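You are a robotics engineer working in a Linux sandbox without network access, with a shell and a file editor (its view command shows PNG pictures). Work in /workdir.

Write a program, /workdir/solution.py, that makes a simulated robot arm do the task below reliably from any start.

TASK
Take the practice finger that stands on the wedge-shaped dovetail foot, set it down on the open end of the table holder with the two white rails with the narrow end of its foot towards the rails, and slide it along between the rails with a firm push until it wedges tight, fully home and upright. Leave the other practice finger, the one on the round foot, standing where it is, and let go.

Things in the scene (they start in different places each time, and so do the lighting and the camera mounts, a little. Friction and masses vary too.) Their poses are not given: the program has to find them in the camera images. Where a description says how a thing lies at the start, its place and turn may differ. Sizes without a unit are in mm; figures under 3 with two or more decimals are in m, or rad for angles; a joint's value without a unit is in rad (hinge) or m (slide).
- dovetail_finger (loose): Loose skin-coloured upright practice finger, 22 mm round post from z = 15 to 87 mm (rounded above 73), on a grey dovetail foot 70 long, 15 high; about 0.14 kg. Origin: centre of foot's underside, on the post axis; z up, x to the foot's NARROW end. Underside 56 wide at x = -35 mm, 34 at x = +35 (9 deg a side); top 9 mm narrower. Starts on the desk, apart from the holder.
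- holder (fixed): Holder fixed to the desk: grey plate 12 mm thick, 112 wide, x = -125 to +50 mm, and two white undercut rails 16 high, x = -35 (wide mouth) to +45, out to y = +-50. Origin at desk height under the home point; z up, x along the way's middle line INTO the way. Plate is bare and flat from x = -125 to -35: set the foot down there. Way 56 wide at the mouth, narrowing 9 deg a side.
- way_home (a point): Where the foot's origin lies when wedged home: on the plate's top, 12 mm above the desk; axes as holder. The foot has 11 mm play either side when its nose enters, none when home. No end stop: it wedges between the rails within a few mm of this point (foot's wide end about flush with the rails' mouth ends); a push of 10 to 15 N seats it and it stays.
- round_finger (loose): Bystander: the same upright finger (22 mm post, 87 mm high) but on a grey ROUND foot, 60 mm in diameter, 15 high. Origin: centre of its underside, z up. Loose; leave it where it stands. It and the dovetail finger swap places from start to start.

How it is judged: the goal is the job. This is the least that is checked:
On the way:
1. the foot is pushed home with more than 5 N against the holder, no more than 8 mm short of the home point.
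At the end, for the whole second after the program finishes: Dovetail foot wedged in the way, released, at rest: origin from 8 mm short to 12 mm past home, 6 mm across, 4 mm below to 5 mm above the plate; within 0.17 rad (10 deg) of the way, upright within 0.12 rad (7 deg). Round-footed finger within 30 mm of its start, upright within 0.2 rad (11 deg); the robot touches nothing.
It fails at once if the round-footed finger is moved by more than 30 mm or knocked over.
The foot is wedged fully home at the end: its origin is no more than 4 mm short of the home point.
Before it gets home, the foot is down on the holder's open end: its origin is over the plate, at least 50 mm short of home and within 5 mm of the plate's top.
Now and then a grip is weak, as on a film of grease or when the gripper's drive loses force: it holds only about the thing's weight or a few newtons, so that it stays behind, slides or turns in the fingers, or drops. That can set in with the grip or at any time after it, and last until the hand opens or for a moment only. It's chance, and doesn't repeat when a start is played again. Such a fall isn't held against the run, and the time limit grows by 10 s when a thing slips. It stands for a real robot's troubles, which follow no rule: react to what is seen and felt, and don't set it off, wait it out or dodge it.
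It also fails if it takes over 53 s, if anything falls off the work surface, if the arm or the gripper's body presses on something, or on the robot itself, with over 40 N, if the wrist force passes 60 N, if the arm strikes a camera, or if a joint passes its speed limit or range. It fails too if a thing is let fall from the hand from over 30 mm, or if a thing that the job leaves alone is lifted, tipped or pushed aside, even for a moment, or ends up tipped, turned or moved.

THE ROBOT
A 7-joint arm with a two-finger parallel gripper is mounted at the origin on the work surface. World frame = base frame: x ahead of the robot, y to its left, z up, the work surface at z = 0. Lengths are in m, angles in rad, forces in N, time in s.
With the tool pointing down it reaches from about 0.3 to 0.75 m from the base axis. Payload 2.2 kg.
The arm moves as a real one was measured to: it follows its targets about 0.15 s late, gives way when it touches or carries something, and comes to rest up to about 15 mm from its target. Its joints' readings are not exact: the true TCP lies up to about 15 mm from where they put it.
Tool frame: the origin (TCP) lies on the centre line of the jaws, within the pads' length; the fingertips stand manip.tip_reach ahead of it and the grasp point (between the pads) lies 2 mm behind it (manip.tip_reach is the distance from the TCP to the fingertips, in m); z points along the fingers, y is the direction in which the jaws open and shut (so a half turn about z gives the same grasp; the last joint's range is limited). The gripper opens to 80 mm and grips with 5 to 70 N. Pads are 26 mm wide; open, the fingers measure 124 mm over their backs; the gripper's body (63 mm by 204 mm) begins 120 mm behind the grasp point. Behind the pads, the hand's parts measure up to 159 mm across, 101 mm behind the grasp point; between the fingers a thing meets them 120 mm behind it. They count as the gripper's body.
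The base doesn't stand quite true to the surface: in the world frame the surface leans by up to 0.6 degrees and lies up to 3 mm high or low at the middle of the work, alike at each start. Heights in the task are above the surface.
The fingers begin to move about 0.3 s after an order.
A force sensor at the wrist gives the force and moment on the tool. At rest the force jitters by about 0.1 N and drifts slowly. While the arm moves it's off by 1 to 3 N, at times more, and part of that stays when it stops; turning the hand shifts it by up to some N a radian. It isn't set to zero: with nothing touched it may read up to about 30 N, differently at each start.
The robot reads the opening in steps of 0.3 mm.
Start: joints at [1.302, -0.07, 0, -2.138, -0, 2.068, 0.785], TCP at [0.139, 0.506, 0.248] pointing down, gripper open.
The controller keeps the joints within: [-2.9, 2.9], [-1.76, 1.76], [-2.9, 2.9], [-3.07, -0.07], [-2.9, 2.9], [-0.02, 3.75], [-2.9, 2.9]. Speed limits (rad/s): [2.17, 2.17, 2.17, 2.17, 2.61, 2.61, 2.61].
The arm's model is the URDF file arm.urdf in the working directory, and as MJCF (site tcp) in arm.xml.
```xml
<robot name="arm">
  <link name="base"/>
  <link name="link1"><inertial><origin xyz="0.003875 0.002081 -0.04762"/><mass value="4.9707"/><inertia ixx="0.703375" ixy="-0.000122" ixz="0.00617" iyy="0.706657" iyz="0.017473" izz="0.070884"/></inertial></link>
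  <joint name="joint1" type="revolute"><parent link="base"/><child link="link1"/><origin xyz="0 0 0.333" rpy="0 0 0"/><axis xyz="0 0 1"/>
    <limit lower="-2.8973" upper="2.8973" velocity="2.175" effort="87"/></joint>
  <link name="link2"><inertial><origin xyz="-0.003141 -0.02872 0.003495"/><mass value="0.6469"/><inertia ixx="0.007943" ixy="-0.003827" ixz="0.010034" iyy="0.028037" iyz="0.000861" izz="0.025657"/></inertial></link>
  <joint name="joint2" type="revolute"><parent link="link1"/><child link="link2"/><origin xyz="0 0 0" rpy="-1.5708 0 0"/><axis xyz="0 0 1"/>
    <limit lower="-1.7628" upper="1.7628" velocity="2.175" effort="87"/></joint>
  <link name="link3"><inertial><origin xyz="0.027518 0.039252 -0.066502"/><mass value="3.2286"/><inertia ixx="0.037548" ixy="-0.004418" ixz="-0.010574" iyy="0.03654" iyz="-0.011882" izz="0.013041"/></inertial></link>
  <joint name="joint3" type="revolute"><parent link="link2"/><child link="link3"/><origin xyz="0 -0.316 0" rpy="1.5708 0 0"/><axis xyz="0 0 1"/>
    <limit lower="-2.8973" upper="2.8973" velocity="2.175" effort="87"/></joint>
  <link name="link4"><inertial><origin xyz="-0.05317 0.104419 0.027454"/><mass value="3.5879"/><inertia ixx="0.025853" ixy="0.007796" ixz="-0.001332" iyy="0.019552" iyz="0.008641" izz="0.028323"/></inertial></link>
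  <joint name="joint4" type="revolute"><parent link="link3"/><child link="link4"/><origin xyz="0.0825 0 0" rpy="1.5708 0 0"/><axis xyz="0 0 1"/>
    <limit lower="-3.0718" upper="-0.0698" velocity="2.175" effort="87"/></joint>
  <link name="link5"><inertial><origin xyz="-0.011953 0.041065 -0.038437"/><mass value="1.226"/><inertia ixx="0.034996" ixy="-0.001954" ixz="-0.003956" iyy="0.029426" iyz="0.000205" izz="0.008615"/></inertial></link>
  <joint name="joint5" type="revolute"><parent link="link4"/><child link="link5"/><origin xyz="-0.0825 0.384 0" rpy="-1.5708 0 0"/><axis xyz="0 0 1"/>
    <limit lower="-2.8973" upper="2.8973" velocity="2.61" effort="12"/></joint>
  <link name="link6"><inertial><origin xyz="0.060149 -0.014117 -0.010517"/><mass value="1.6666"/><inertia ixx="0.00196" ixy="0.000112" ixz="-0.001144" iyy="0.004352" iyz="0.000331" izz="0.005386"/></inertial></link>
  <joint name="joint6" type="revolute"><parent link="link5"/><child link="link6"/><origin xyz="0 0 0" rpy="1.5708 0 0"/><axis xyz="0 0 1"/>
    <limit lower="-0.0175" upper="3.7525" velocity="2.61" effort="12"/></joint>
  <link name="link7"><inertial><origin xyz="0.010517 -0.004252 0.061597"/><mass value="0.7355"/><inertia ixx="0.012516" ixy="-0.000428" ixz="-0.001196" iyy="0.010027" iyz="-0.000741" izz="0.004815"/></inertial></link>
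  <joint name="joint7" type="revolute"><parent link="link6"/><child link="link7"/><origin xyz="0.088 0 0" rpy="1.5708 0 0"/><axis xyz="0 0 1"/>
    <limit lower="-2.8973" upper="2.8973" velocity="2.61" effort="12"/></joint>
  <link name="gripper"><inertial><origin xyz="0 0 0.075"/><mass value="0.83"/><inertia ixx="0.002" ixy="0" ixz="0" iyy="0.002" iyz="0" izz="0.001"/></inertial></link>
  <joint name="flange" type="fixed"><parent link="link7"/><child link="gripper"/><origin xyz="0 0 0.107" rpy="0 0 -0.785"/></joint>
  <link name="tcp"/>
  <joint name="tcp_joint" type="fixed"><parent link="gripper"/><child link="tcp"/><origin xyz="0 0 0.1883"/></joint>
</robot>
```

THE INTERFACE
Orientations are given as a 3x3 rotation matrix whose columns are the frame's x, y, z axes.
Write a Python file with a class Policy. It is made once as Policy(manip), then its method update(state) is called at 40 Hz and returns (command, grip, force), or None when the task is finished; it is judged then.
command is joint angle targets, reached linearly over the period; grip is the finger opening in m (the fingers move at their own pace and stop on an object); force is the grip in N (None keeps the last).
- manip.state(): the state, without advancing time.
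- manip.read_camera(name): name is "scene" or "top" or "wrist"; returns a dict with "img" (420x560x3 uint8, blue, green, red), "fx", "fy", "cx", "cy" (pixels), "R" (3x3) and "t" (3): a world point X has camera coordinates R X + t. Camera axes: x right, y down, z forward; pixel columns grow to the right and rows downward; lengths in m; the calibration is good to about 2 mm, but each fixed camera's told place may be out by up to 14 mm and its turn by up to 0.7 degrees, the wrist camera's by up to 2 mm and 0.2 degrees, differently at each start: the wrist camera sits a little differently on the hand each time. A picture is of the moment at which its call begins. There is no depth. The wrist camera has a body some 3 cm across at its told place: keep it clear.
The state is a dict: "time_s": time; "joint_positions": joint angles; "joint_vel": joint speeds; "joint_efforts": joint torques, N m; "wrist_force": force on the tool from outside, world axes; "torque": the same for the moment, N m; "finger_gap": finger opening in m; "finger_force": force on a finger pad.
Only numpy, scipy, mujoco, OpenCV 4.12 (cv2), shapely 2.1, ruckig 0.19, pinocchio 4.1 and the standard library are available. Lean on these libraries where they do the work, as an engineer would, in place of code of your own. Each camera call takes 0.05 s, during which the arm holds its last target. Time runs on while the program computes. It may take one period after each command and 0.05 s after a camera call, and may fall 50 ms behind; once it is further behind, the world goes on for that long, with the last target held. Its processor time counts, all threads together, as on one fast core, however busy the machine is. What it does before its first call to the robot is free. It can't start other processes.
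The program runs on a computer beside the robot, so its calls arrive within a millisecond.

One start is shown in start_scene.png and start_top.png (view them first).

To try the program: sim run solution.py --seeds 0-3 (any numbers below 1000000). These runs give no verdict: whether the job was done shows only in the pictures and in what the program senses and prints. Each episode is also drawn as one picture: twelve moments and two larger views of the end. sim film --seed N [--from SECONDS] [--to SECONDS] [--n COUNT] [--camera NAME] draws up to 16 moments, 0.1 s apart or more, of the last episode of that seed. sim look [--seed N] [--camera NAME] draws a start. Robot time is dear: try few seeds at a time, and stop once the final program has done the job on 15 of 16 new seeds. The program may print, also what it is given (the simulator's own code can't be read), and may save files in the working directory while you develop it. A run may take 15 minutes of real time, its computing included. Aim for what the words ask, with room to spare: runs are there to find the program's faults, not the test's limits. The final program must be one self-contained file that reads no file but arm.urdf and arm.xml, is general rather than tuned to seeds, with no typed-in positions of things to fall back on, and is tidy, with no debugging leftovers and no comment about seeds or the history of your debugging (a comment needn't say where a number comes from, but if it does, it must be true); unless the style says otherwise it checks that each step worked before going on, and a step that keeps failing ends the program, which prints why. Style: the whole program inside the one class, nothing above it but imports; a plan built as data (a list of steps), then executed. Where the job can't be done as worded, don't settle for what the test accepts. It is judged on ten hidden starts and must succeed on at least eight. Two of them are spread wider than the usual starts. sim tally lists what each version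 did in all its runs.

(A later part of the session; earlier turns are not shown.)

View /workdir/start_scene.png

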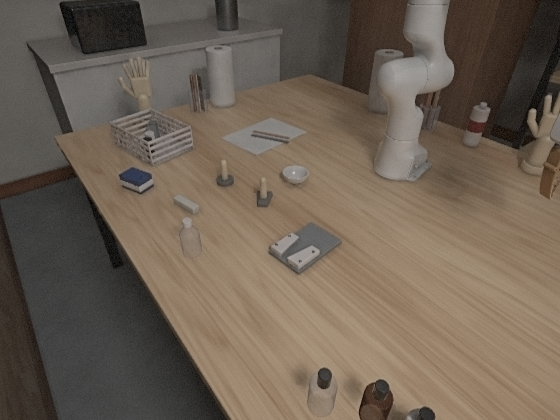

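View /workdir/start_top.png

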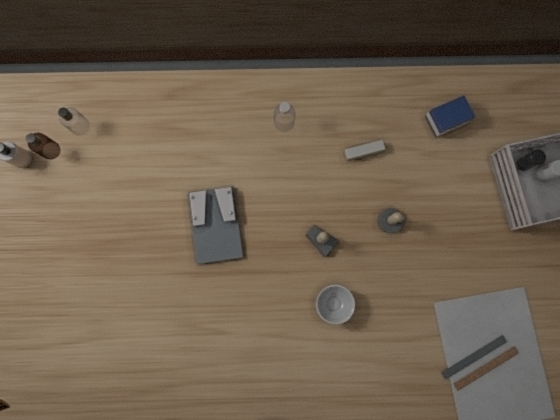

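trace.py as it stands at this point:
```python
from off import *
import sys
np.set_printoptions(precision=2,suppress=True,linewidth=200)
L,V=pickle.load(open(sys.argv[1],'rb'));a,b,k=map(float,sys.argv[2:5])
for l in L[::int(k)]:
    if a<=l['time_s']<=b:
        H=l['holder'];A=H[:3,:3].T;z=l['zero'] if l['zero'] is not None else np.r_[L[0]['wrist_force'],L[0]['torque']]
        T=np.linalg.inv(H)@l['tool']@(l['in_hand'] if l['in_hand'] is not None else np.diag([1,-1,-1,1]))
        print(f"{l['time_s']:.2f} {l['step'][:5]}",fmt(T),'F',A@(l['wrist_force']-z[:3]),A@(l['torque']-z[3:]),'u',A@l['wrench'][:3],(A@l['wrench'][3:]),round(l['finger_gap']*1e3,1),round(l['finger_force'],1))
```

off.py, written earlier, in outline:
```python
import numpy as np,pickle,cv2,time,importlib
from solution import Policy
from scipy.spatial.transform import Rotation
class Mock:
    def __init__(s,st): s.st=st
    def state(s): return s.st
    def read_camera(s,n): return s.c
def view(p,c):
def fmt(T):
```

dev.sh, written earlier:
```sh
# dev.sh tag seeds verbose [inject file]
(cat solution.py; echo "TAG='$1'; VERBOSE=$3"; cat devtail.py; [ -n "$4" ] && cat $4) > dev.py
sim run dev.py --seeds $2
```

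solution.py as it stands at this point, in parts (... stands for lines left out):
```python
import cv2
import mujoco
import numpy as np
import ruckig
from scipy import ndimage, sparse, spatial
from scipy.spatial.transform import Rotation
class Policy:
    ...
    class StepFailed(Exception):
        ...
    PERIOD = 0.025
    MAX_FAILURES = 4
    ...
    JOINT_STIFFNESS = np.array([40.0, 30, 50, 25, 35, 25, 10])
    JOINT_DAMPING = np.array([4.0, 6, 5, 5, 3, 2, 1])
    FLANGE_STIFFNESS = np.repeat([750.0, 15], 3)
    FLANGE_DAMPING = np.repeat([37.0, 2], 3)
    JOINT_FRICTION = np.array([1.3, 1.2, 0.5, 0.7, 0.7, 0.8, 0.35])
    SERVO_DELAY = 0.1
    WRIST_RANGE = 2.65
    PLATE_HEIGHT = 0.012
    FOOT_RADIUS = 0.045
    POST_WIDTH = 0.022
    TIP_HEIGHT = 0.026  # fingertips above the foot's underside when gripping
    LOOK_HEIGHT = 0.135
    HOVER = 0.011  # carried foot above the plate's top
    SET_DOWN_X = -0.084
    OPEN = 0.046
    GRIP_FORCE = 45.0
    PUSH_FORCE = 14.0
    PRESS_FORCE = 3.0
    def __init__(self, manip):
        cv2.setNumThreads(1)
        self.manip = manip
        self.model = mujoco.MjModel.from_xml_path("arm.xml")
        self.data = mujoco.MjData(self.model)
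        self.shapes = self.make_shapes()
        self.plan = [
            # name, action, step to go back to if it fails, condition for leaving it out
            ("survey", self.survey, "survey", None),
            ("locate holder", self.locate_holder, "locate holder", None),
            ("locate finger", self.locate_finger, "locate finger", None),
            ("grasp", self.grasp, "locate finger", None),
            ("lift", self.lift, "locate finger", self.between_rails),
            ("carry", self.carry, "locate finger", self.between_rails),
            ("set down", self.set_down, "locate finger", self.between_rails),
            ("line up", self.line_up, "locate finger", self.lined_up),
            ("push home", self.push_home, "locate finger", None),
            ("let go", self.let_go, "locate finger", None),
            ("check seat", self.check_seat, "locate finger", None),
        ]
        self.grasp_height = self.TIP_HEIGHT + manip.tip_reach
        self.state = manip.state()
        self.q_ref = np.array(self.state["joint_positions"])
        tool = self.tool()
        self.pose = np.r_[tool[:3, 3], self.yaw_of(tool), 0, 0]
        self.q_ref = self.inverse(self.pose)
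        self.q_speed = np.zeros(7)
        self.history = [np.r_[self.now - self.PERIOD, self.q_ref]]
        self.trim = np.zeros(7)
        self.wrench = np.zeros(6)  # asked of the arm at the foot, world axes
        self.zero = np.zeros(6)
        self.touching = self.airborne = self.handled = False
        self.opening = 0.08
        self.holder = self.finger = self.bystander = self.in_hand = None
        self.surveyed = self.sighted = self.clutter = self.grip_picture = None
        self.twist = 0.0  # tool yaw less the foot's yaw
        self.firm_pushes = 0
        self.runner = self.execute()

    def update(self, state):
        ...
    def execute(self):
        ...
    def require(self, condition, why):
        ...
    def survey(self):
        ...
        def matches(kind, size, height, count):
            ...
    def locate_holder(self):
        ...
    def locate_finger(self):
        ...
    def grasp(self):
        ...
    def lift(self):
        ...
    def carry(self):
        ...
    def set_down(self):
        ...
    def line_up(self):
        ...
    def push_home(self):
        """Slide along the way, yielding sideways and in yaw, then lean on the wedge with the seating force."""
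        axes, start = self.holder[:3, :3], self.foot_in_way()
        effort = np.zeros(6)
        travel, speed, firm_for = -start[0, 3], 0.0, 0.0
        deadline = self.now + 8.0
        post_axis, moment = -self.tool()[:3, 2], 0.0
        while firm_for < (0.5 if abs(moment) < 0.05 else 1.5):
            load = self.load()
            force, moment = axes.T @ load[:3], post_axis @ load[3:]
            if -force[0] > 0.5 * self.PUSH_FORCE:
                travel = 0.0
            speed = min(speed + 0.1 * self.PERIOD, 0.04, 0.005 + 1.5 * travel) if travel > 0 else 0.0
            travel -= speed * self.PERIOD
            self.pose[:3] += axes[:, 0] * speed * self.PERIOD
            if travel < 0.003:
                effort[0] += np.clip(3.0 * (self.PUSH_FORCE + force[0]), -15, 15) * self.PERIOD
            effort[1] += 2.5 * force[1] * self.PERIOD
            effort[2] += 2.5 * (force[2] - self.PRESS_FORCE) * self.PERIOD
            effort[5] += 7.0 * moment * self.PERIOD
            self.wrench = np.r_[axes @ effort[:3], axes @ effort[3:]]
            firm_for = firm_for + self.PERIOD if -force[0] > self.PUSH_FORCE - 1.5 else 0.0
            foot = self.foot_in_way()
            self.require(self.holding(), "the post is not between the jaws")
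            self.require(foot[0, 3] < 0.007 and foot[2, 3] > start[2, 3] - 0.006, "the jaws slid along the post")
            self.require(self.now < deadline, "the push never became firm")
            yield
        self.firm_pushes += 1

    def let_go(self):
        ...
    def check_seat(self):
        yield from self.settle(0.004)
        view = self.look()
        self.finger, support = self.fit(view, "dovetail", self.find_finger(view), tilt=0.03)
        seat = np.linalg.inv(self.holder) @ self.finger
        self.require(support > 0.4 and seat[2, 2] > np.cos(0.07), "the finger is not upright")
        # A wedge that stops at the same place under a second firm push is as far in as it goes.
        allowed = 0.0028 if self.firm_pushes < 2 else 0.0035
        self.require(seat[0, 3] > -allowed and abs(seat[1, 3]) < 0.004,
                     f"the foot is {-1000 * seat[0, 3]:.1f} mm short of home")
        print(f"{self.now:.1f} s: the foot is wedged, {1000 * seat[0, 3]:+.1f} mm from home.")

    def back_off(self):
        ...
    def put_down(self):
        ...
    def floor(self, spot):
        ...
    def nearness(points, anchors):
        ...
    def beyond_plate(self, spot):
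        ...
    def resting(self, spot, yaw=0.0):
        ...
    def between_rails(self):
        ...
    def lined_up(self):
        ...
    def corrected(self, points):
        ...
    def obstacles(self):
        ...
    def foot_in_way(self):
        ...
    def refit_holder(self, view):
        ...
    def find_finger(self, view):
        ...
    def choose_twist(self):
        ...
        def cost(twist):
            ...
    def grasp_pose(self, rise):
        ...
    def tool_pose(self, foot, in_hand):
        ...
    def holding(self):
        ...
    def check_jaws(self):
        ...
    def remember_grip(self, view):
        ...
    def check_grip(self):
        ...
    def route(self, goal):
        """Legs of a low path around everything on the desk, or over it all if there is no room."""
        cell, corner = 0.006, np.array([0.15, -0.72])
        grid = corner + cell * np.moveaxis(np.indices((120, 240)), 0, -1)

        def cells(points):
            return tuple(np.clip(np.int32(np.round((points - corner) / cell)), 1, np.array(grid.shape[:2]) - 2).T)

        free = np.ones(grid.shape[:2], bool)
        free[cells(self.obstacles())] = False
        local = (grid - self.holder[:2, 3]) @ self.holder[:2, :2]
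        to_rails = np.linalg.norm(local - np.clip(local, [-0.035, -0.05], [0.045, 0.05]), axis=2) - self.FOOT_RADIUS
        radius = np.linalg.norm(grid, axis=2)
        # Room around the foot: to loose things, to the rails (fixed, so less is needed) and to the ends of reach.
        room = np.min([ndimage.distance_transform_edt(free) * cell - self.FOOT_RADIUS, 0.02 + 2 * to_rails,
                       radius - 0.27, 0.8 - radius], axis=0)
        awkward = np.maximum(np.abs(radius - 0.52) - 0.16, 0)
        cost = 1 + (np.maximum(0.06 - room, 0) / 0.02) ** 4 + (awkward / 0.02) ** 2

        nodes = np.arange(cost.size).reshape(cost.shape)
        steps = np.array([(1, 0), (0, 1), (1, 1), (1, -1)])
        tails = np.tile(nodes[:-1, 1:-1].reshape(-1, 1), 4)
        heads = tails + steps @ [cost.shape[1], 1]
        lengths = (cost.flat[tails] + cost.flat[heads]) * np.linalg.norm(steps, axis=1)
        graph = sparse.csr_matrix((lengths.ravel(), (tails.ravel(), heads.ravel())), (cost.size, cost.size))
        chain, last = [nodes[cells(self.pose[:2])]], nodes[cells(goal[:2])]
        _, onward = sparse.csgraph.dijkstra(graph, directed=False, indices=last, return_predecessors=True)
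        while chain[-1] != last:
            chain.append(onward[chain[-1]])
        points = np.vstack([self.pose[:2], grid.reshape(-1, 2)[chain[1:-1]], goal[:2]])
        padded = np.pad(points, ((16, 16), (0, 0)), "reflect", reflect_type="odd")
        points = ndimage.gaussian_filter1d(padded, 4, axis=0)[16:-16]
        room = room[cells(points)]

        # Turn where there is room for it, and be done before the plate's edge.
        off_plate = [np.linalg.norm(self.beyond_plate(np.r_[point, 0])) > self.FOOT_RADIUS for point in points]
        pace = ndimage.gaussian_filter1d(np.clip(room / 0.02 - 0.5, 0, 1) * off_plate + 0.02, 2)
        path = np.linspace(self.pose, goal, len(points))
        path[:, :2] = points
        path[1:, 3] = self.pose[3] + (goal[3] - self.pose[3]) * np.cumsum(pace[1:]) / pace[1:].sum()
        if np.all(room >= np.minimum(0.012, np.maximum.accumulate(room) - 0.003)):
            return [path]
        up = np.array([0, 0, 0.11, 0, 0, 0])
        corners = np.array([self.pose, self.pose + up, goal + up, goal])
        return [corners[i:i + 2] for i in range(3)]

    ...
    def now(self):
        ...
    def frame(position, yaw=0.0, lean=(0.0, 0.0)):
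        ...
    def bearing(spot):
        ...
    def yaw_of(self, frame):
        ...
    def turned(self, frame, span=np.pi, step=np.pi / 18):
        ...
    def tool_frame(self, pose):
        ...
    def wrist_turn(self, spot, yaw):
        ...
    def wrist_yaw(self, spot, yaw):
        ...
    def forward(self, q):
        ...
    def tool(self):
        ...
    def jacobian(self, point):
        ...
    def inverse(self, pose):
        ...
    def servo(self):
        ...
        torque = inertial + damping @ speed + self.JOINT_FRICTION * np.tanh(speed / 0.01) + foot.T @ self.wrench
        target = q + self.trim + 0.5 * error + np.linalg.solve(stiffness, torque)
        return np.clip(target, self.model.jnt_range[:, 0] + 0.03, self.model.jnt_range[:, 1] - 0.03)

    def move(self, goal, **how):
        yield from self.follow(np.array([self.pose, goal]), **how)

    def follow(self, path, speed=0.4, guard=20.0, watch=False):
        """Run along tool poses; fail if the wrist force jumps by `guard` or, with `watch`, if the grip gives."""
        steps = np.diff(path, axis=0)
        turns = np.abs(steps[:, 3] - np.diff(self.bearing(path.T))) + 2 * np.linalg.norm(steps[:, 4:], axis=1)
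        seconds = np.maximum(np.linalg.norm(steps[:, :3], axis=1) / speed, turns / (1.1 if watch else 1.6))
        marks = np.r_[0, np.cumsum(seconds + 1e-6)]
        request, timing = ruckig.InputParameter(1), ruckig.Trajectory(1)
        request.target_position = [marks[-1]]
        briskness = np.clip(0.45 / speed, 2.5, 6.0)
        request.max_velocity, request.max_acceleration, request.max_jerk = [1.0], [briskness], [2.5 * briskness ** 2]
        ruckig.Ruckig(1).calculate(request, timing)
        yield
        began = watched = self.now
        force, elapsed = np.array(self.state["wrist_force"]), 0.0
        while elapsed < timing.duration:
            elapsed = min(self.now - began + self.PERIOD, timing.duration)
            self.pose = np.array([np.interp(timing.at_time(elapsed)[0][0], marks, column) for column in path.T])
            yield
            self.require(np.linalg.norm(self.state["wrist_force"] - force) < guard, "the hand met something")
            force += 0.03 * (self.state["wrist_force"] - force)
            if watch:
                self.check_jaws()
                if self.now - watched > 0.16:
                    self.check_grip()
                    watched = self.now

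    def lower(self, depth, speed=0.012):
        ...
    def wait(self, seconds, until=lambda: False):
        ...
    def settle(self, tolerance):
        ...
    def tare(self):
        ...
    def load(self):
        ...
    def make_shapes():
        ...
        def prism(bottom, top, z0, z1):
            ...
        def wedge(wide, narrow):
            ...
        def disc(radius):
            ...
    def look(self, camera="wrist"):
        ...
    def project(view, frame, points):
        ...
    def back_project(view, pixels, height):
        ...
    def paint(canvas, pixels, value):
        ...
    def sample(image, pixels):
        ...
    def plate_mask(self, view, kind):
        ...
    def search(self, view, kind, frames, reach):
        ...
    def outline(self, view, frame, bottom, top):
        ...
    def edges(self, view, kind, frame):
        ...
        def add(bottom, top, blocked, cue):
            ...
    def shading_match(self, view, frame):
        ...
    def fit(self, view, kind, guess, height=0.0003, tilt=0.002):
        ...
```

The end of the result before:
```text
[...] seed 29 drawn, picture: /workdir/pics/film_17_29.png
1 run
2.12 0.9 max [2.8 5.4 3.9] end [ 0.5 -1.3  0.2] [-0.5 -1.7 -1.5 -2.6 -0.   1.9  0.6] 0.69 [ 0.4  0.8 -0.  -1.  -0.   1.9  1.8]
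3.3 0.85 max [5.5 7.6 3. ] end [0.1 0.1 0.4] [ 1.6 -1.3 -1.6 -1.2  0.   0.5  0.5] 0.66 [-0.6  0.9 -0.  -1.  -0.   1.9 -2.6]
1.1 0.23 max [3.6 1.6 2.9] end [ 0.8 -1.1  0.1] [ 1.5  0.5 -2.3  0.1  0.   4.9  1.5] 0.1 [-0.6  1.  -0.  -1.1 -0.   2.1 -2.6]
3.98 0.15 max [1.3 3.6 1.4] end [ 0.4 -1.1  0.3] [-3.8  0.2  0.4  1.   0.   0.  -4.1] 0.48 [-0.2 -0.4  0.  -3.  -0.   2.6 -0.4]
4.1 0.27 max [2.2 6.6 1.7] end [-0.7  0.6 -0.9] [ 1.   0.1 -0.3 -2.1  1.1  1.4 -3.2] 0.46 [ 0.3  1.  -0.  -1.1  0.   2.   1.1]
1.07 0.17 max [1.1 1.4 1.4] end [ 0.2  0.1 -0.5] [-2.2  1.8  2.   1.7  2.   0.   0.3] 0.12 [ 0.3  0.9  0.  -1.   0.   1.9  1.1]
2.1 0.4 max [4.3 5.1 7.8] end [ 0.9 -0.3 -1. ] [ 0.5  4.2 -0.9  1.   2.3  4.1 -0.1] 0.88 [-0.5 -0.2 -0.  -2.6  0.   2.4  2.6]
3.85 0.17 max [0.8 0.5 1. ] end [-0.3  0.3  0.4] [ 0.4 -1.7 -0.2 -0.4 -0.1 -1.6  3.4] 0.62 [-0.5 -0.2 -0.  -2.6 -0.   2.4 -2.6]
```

```bash
cd /workdir; python trace.py data/f_542_175.pkl 33.5 36.5 4; cat > nose.py <<'E'
from off import *
import sys
O=[]
for f in sys.argv[1:]:
    L,V=pickle.load(open(f,'rb'));c=V[-1]
    if c['step']!='check seat':continue
    p=Policy(Mock(L[0]));v=view(p,c);H=[x for x in c['fits'] if x[0]=='holder'][-1][2];T=np.linalg.inv(H)@c['fits'][-1][2]
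    xs=np.arange(50,-45,-.2)/1e3;ys=np.arange(30,-30,-.2)/1e3
    P=np.array([(x,y,.015) for x in xs for y in ys]);im=p.sample(v['img'],p.project(v,H,P).reshape(len(xs),len(ys),2))
    g=im[:,110:190,1].mean(1);d=np.gradient(cv2.GaussianBlur(g[:,None],(0,0),2)[:,0]);w=(xs>.028)&(xs<.0355)
    print(f,'post',round(T[0,3]*1e3,1),'nose',round(xs[w][np.argmax(d[w])]*1e3-35,1))
    im=cv2.convertScaleAbs(im,alpha=1.6)
    for x in(35,-35):cv2.line(im,(0,int((50-x)*5)),(130,int((50-x)*5)),(0,0,255))
    cv2.putText(im,f'{T[0,3]*1e3:.1f}',(5,20),0,.7,(0,255,255),2);O.append(im)
while len(O)%7:O.append(O[0]*0)
cv2.imwrite('m.png',np.vstack([np.hstack(O[i:i+7]) for i in range(0,len(O),7)]))
E
python nose.py data/[b-f]_*
python - <<'E'
from off import *
p=Policy(Mock(dict(time_s=0,joint_positions=np.array([0,-0.07,0,-2.138,0,2.068,0.785]))))
for r in(.4,.36,.34,.32,.3,.28):
    for z in(.045,.065):
        for k in range(3):p.q_ref=p.inverse(np.array([r,0,z,0,0,0]))
        print(r,z,round(p.q_ref[3],3),end=' | ')
E
```

View /workdir/m.png

```text
33.52 push  [-24.    -2.52  -0.7 ] yaw 0.19 up [1.05, 0.09] F [-1.92  0.51  2.59] [ 0.37  0.3  -0.03] u [ 0.    1.57 -8.44] [ 0.   -0.   -0.26] 19.4 45.0
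33.62 push  [-20.98  -2.16  -0.77] yaw 0.16 up [1.07, 0.07] F [-1.13  1.65  2.45] [ 0.36  0.32 -0.01] u [ 0.    1.88 -8.61] [ 0.   -0.   -0.28] 19.4 45.0
33.72 push  [-18.33  -1.83  -0.81] yaw 0.13 up [1.07, 0.05] F [-1.24  1.55  1.53] [ 0.32  0.29 -0.02] u [ 0.    2.18 -8.93] [ 0.   -0.   -0.29] 19.4 45.0
33.82 push  [-15.95  -1.5   -0.88] yaw 0.11 up [1.05, 0.03] F [-1.56  0.51  1.97] [ 0.27  0.27 -0.01] u [ 0.    2.35 -9.25] [ 0.   -0.   -0.29] 19.4 45.0
33.92 push  [-13.88  -1.23  -0.95] yaw 0.08 up [1.03, 0.02] F [-1.    0.79  3.28] [ 0.24  0.29 -0.02] u [ 0.    2.56 -9.27] [ 0.  -0.  -0.3] 19.4 45.0
34.02 push  [-12.08  -0.97  -0.98] yaw 0.05 up [1.01, 0.01] F [-0.77  0.46  2.67] [ 0.17  0.26 -0.02] u [ 0.    2.68 -9.34] [ 0.   -0.   -0.31] 19.4 45.0
34.12 push  [-10.5   -0.75  -1.05] yaw 0.00 up [0.98, 0.0] F [-1.03  0.27  2.56] [ 0.17  0.26 -0.02] u [-0.    2.77 -9.4 ] [ 0.   -0.   -0.32] 19.4 45.0
34.22 push  [-9.1  -0.53 -1.08] yaw -0.04 up [0.95, -0.02] F [-1.57  0.22  2.38] [ 0.1   0.22 -0.01] u [ 0.    2.81 -9.51] [ 0.   -0.   -0.33] 19.4 45.0
34.32 push  [-7.89 -0.34 -1.14] yaw -0.08 up [0.92, -0.03] F [-0.84  0.47  2.36] [ 0.09  0.21 -0.01] u [ 1.12  2.87 -9.68] [ 0.   -0.   -0.34] 19.4 45.0
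34.42 push  [-6.55 -0.15 -1.12] yaw -0.12 up [0.86, -0.06] F [-1.65  0.53  1.5 ] [ 0.12  0.19 -0.02] u [ 2.62  2.94 -9.96] [ 0.   -0.   -0.35] 19.4 45.0
34.52 push  [-4.86  0.   -1.16] yaw -0.17 up [0.8, -0.09] F [-3.39 -0.45  2.97] [-0.05  0.93  0.13] u [  4.12   2.9  -10.1 ] [ 0.   -0.   -0.31] 19.4 45.0
34.62 push  [-4.49  0.01 -1.13] yaw -0.12 up [0.79, -0.1] F [-5.1  -0.58  2.99] [-0.14  1.39  0.13] u [  5.62   2.76 -10.02] [ 0.   -0.   -0.21] 19.4 45.0
34.72 push  [-4.33  0.02 -1.09] yaw -0.05 up [0.78, -0.1] F [-6.95 -0.7   2.77] [-0.17  1.89  0.1 ] u [  7.12   2.58 -10.06] [ 0.   -0.   -0.13] 19.4 45.0
34.82 push  [-4.25  0.04 -1.05] yaw 0.00 up [0.77, -0.11] F [-7.26 -0.44  2.58] [-0.16  2.06  0.09] u [  8.62   2.46 -10.12] [ 0.   -0.   -0.07] 19.4 45.0
34.92 push  [-4.22  0.03 -1.04] yaw -0.00 up [0.77, -0.11] F [-7.56 -0.32  2.2 ] [-0.15  2.16  0.07] u [ 10.12   2.35 -10.25] [ 0.   -0.   -0.01] 19.4 45.0
35.02 push  [-4.11  0.02 -0.98] yaw 0.03 up [0.76, -0.11] F [-8.48 -0.14  1.  ] [-0.02  2.38  0.07] u [ 11.62   2.29 -10.61] [-0.    0.    0.05] 19.4 45.0
35.12 push  [-4.01 -0.   -0.92] yaw 0.10 up [0.75, -0.11] F [-9.11  0.28  0.08] [0.11 2.59 0.04] u [ 13.12   2.32 -11.2 ] [-0.    0.    0.09] 19.4 45.0
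35.22 push  [-3.93  0.01 -0.9 ] yaw 0.16 up [0.75, -0.12] F [-10.16   0.6   -0.15] [0.16 2.86 0.02] u [ 14.36   2.46 -11.98] [-0.    0.    0.11] 19.4 45.0
35.32 push  [-3.82  0.04 -0.86] yaw 0.20 up [0.74, -0.12] F [-11.52   0.18   0.84] [0.07 3.28 0.01] u [ 15.24   2.53 -12.6 ] [-0.    0.    0.13] 19.4 45.0
35.42 push  [-3.76  0.04 -0.86] yaw 0.23 up [0.73, -0.13] F [-12.37   0.25   1.38] [0.06 3.53 0.02] u [ 15.82   2.58 -13.06] [-0.    0.    0.15] 19.4 45.0
35.52 push  [-3.71  0.06 -0.85] yaw 0.26 up [0.72, -0.13] F [-13.     0.17   1.96] [0.01 3.72 0.  ] u [ 16.15   2.62 -13.38] [-0.    0.    0.16] 19.4 45.0
35.62 push  [-3.69  0.05 -0.85] yaw 0.28 up [0.72, -0.13] F [-13.34  -0.04   2.22] [0.01 3.83 0.  ] u [ 16.38   2.65 -13.61] [-0.    0.    0.18] 19.4 45.0
35.72 push  [-3.66  0.04 -0.85] yaw 0.29 up [0.71, -0.13] F [-13.56  -0.03   2.36] [-0.01  3.9  -0.  ] u [ 16.52   2.65 -13.78] [-0.    0.    0.18] 19.4 45.0
35.82 push  [-3.68  0.04 -0.86] yaw 0.30 up [0.72, -0.13] F [-13.76  -0.11   2.63] [-0.01  3.93  0.  ] u [ 16.61   2.65 -13.89] [-0.    0.    0.19] 19.4 45.0
35.92 push  [-3.68  0.04 -0.87] yaw 0.31 up [0.71, -0.13] F [-13.79   0.05   2.65] [-0.02  3.99 -0.02] u [ 16.67   2.66 -13.97] [-0.    0.    0.19] 19.4 45.0
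36.02 let g [-3.67  0.03 -0.87] yaw 0.32 up [0.71, -0.13] F [-14.06   0.11   2.71] [-0.03  3.99 -0.  ] u [ 12.13   1.93 -10.16] [-0.    0.    0.14] 19.4 45.0
36.12 let g [-3.68  0.04 -0.88] yaw 0.32 up [0.72, -0.13] F [-13.83   0.07   2.93] [-0.03  4.01 -0.02] u [ 6.06  0.97 -5.08] [-0.    0.    0.07] 19.4 45.0
36.22 let g [-3.94 -0.02 -0.96] yaw 0.32 up [0.75, -0.12] F [-10.36   0.49   2.49] [ 0.17  2.93 -0.02] u [0. 0. 0.] [0. 0. 0.] 19.4 45.0
36.32 let g [-4.31 -0.08 -1.02] yaw 0.33 up [0.8, -0.09] F [-4.13  1.66 -1.21] [ 0.52  1.13 -0.04] u [0. 0. 0.] [0. 0. 0.] 19.4 45.0
36.42 let g [-4.31 -0.09 -1.03] yaw 0.33 up [0.8, -0.09] F [-4.18  1.67 -1.26] [ 0.5   1.1  -0.05] u [0. 0. 0.] [0. 0. 0.] 19.4 45.0
data/b_478_157.pkl post -1.4 nose 0.4
data/b_594_297.pkl post -1.4 nose -0.6
data/b_652_265.pkl post -1.3 nose -1.2
data/b_690_179.pkl post -1.5 nose -0.8
data/c_549_88.pkl post -2.0 nose -1.4
data/c_578_234.pkl post -1.6 nose -1.4
data/d_670_112.pkl post -1.8 nose -1.2
data/d_692_156.pkl post -1.5 nose -0.8
data/e_603_96.pkl post -2.2 nose -1.6
data/e_617_72.pkl post -1.6 nose 0.4
data/f_542_175.pkl post -3.0 nose -2.2
0.4 0.045 -2.729 | 0.4 0.065 -2.725 | 0.36 0.045 -2.854 | 0.36 0.065 -2.85 | 0.34 0.045 -2.916 | 0.34 0.065 -2.911 | 0.32 0.045 -2.977 | 0.32 0.065 -2.972 | 0.3 0.045 -3.038 | 0.3 0.065 -3.033 | 0.28 0.045 -3.099 | 0.28 0.065 -3.094 |
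```

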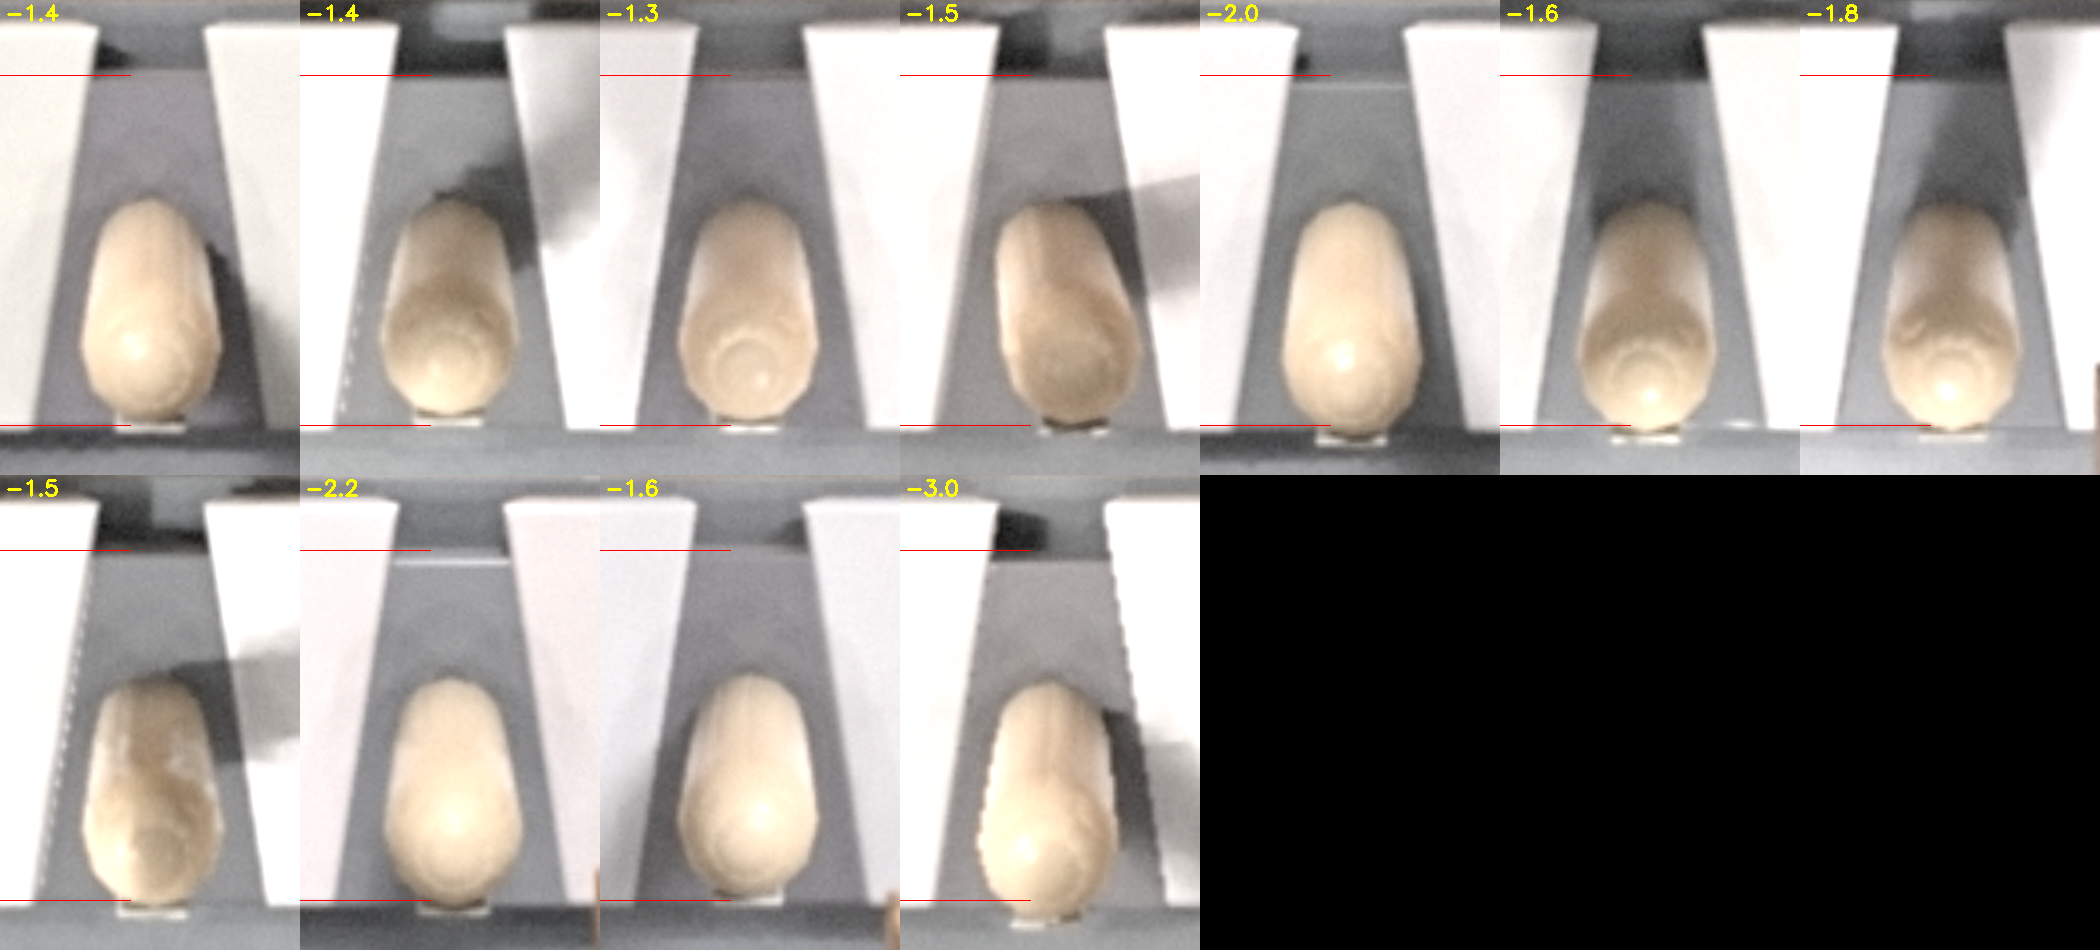

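```bash
cd /workdir; python - <<'E'
s=open('solution.py').read()
def rep(a,b):
    global s
    assert s.count(a)>=1,a
    s=s.replace(a,b)
rep('''            if travel < 0.003:
                effort[0] +=''','''            if travel > 0.003:
                tilt = axes.T @ np.cross(self.tool()[:3, 2], self.tool_frame(self.pose)[:3, 2])
                effort[3:5] += 100.0 * tilt[:2] * self.PERIOD
            else:
                effort[0] +=''')
rep('"""Slide along the way, yielding sideways and in yaw, then lean on the wedge with the seating force."""',
    '"""Slide level along the way, yielding sideways and in yaw, then lean on the wedge until it is firm."""')
rep("            yield\n        self.firm_pushes += 1\n","            yield\n")
rep('''        # A wedge that stops at the same place under a second firm push is as far in as it goes.
        allowed = 0.0028 if self.firm_pushes < 2 else 0.0035
        self.require(seat[0, 3] > -allowed and abs(seat[1, 3]) < 0.004,
                     f"the foot is {-1000 * seat[0, 3]:.1f} mm short of home")
''','''        short, before, self.shortfall = -seat[0, 3], self.shortfall, -seat[0, 3]
        # A wedge that stops at the same place under a second firm push is as far in as it goes.
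        allowed = 0.0035 if abs(short - before) < 0.001 else 0.0028
        self.require(short < allowed and abs(seat[1, 3]) < 0.004, f"the foot is {1000 * short:.1f} mm short of home")
''')
rep("self.firm_pushes = 0\n","self.shortfall = np.inf  # from home, after the last firm push\n")
rep('''radius - 0.27, 0.8 - radius], axis=0)
        awkward = np.maximum(np.abs(radius - 0.52) - 0.16, 0)
''','''radius - 0.305, 0.79 - radius], axis=0)
''')
rep(" + (awkward / 0.02) ** 2","")
rep("speed=0.4, guard","speed=0.35, guard")
open('solution.py','w').write(s)
E
python t7.py | head -24 | cut -c1-60 | awk '{printf "%s:%s/%s  ", $1,$7,$11}'; awk 'length>120{print FILENAME": "FNR": "length}' solution.py; bash dev.sh g 100-102 0; python nose.py data/g_*; for f in data/g_*; do python trace.py $f 0 60 12 | grep push | tail -7 | cut -c1-190; echo; done
```

```text
solution.py: 134: 122
solution.py: 157: 121
solution.py: 408: 128
solution.py: 730: 122
solution.py: 765: 121
solution.py: 827: 121
seed 100: ran (23.69 s, 1.32 s of it while the program computed)
  peaks (forces smoothed over 0.04 s; joint_speed as a share of its limit): {'wrist_N': 13.98, 'joint_speed': 0.64}
  printed:
    22.2 s: the foot is wedged, -1.7 mm from home.
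    /workdir/data/g_514_97.pkl
    changed [-1, -1, -1, -1, -1, -1, -1, -1, -1, -1, -1, -1, -1, -1, -1, -1, -1, -1, -1, -1] room None
seed 101: ran (25.19 s, 1.07 s of it while the program computed)
  peaks (forces smoothed over 0.04 s; joint_speed as a share of its limit): {'wrist_N': 13.94, 'joint_speed': 0.49}
  printed:
    23.7 s: the foot is wedged, -1.1 mm from home.
    /workdir/data/g_552_153.pkl
    changed [-1, -1, -1, -1, -1, -1, -1, -1, -1, -1, -1, -1, -1, -1, -1, -1, -1, -1, -1, -1, -1, -1, -1, -1, -1, -1, -1, -1, -1, -1] room None
seed 102: ran (24.05 s, 1.32 s of it while the program computed)
  peaks (forces smoothed over 0.04 s; joint_speed as a share of its limit): {'wrist_N': 13.94, 'joint_speed': 0.49}
  printed:
    22.5 s: the foot is wedged, -1.7 mm from home.
    /workdir/data/g_489_128.pkl
    changed [-1, -1, -1, -1, -1, -1, -1, -1, -1, -1, -1, -1, -1, -1, -1, -1, -1, -1, -1, -1, -1, -1, -1, -1, -1, -1] room None
seed 100 drawn, picture: /workdir/pics/film_20_100.png
seed 101 drawn, picture: /workdir/pics/film_20_101.png
seed 102 drawn, picture: /workdir/pics/film_20_102.png
3 run
data/g_489_128.pkl post -1.7 nose -0.8
data/g_514_97.pkl post -1.7 nose -1.0
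data/g_552_153.pkl post -1.1 nose -0.4



Traceback (most recent call last):
  File "/workdir/t7.py", line 8, in <module>
    print(k+20,round(t,2),round(t1,2),'twist',round(p.twist,2),'legs',len(legs),'room',p.room[0]*1e3//1,p.room.min()*1e3//1,p.room[8:].min()*1e3//1,np.round([p.search(v,kk,[T],.005)[0]*100 for T in(p.finger,p.frame(p.bystander)) for kk in('dovetail','round')]))
                                                                                       ^^^^^^
AttributeError: 'Policy' object has no attribute 'room'
Traceback (most recent call last):
  File "/workdir/trace.py", line 7, in <module>
    H=l['holder'];A=H[:3,:3].T;z=l['zero'] if l['zero'] is not None else np.r_[L[0]['wrist_force'],L[0]['torque']]
                    ~^^^^^^^
TypeError: 'NoneType' object is not subscriptable
Traceback (most recent call last):
  File "/workdir/trace.py", line 7, in <module>
    H=l['holder'];A=H[:3,:3].T;z=l['zero'] if l['zero'] is not None else np.r_[L[0]['wrist_force'],L[0]['torque']]
                    ~^^^^^^^
TypeError: 'NoneType' object is not subscriptable
Traceback (most recent call last):
  File "/workdir/trace.py", line 7, in <module>
    H=l['holder'];A=H[:3,:3].T;z=l['zero'] if l['zero'] is not None else np.r_[L[0]['wrist_force'],L[0]['torque']]
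                    ~^^^^^^^
TypeError: 'NoneType' object is not subscriptable
```

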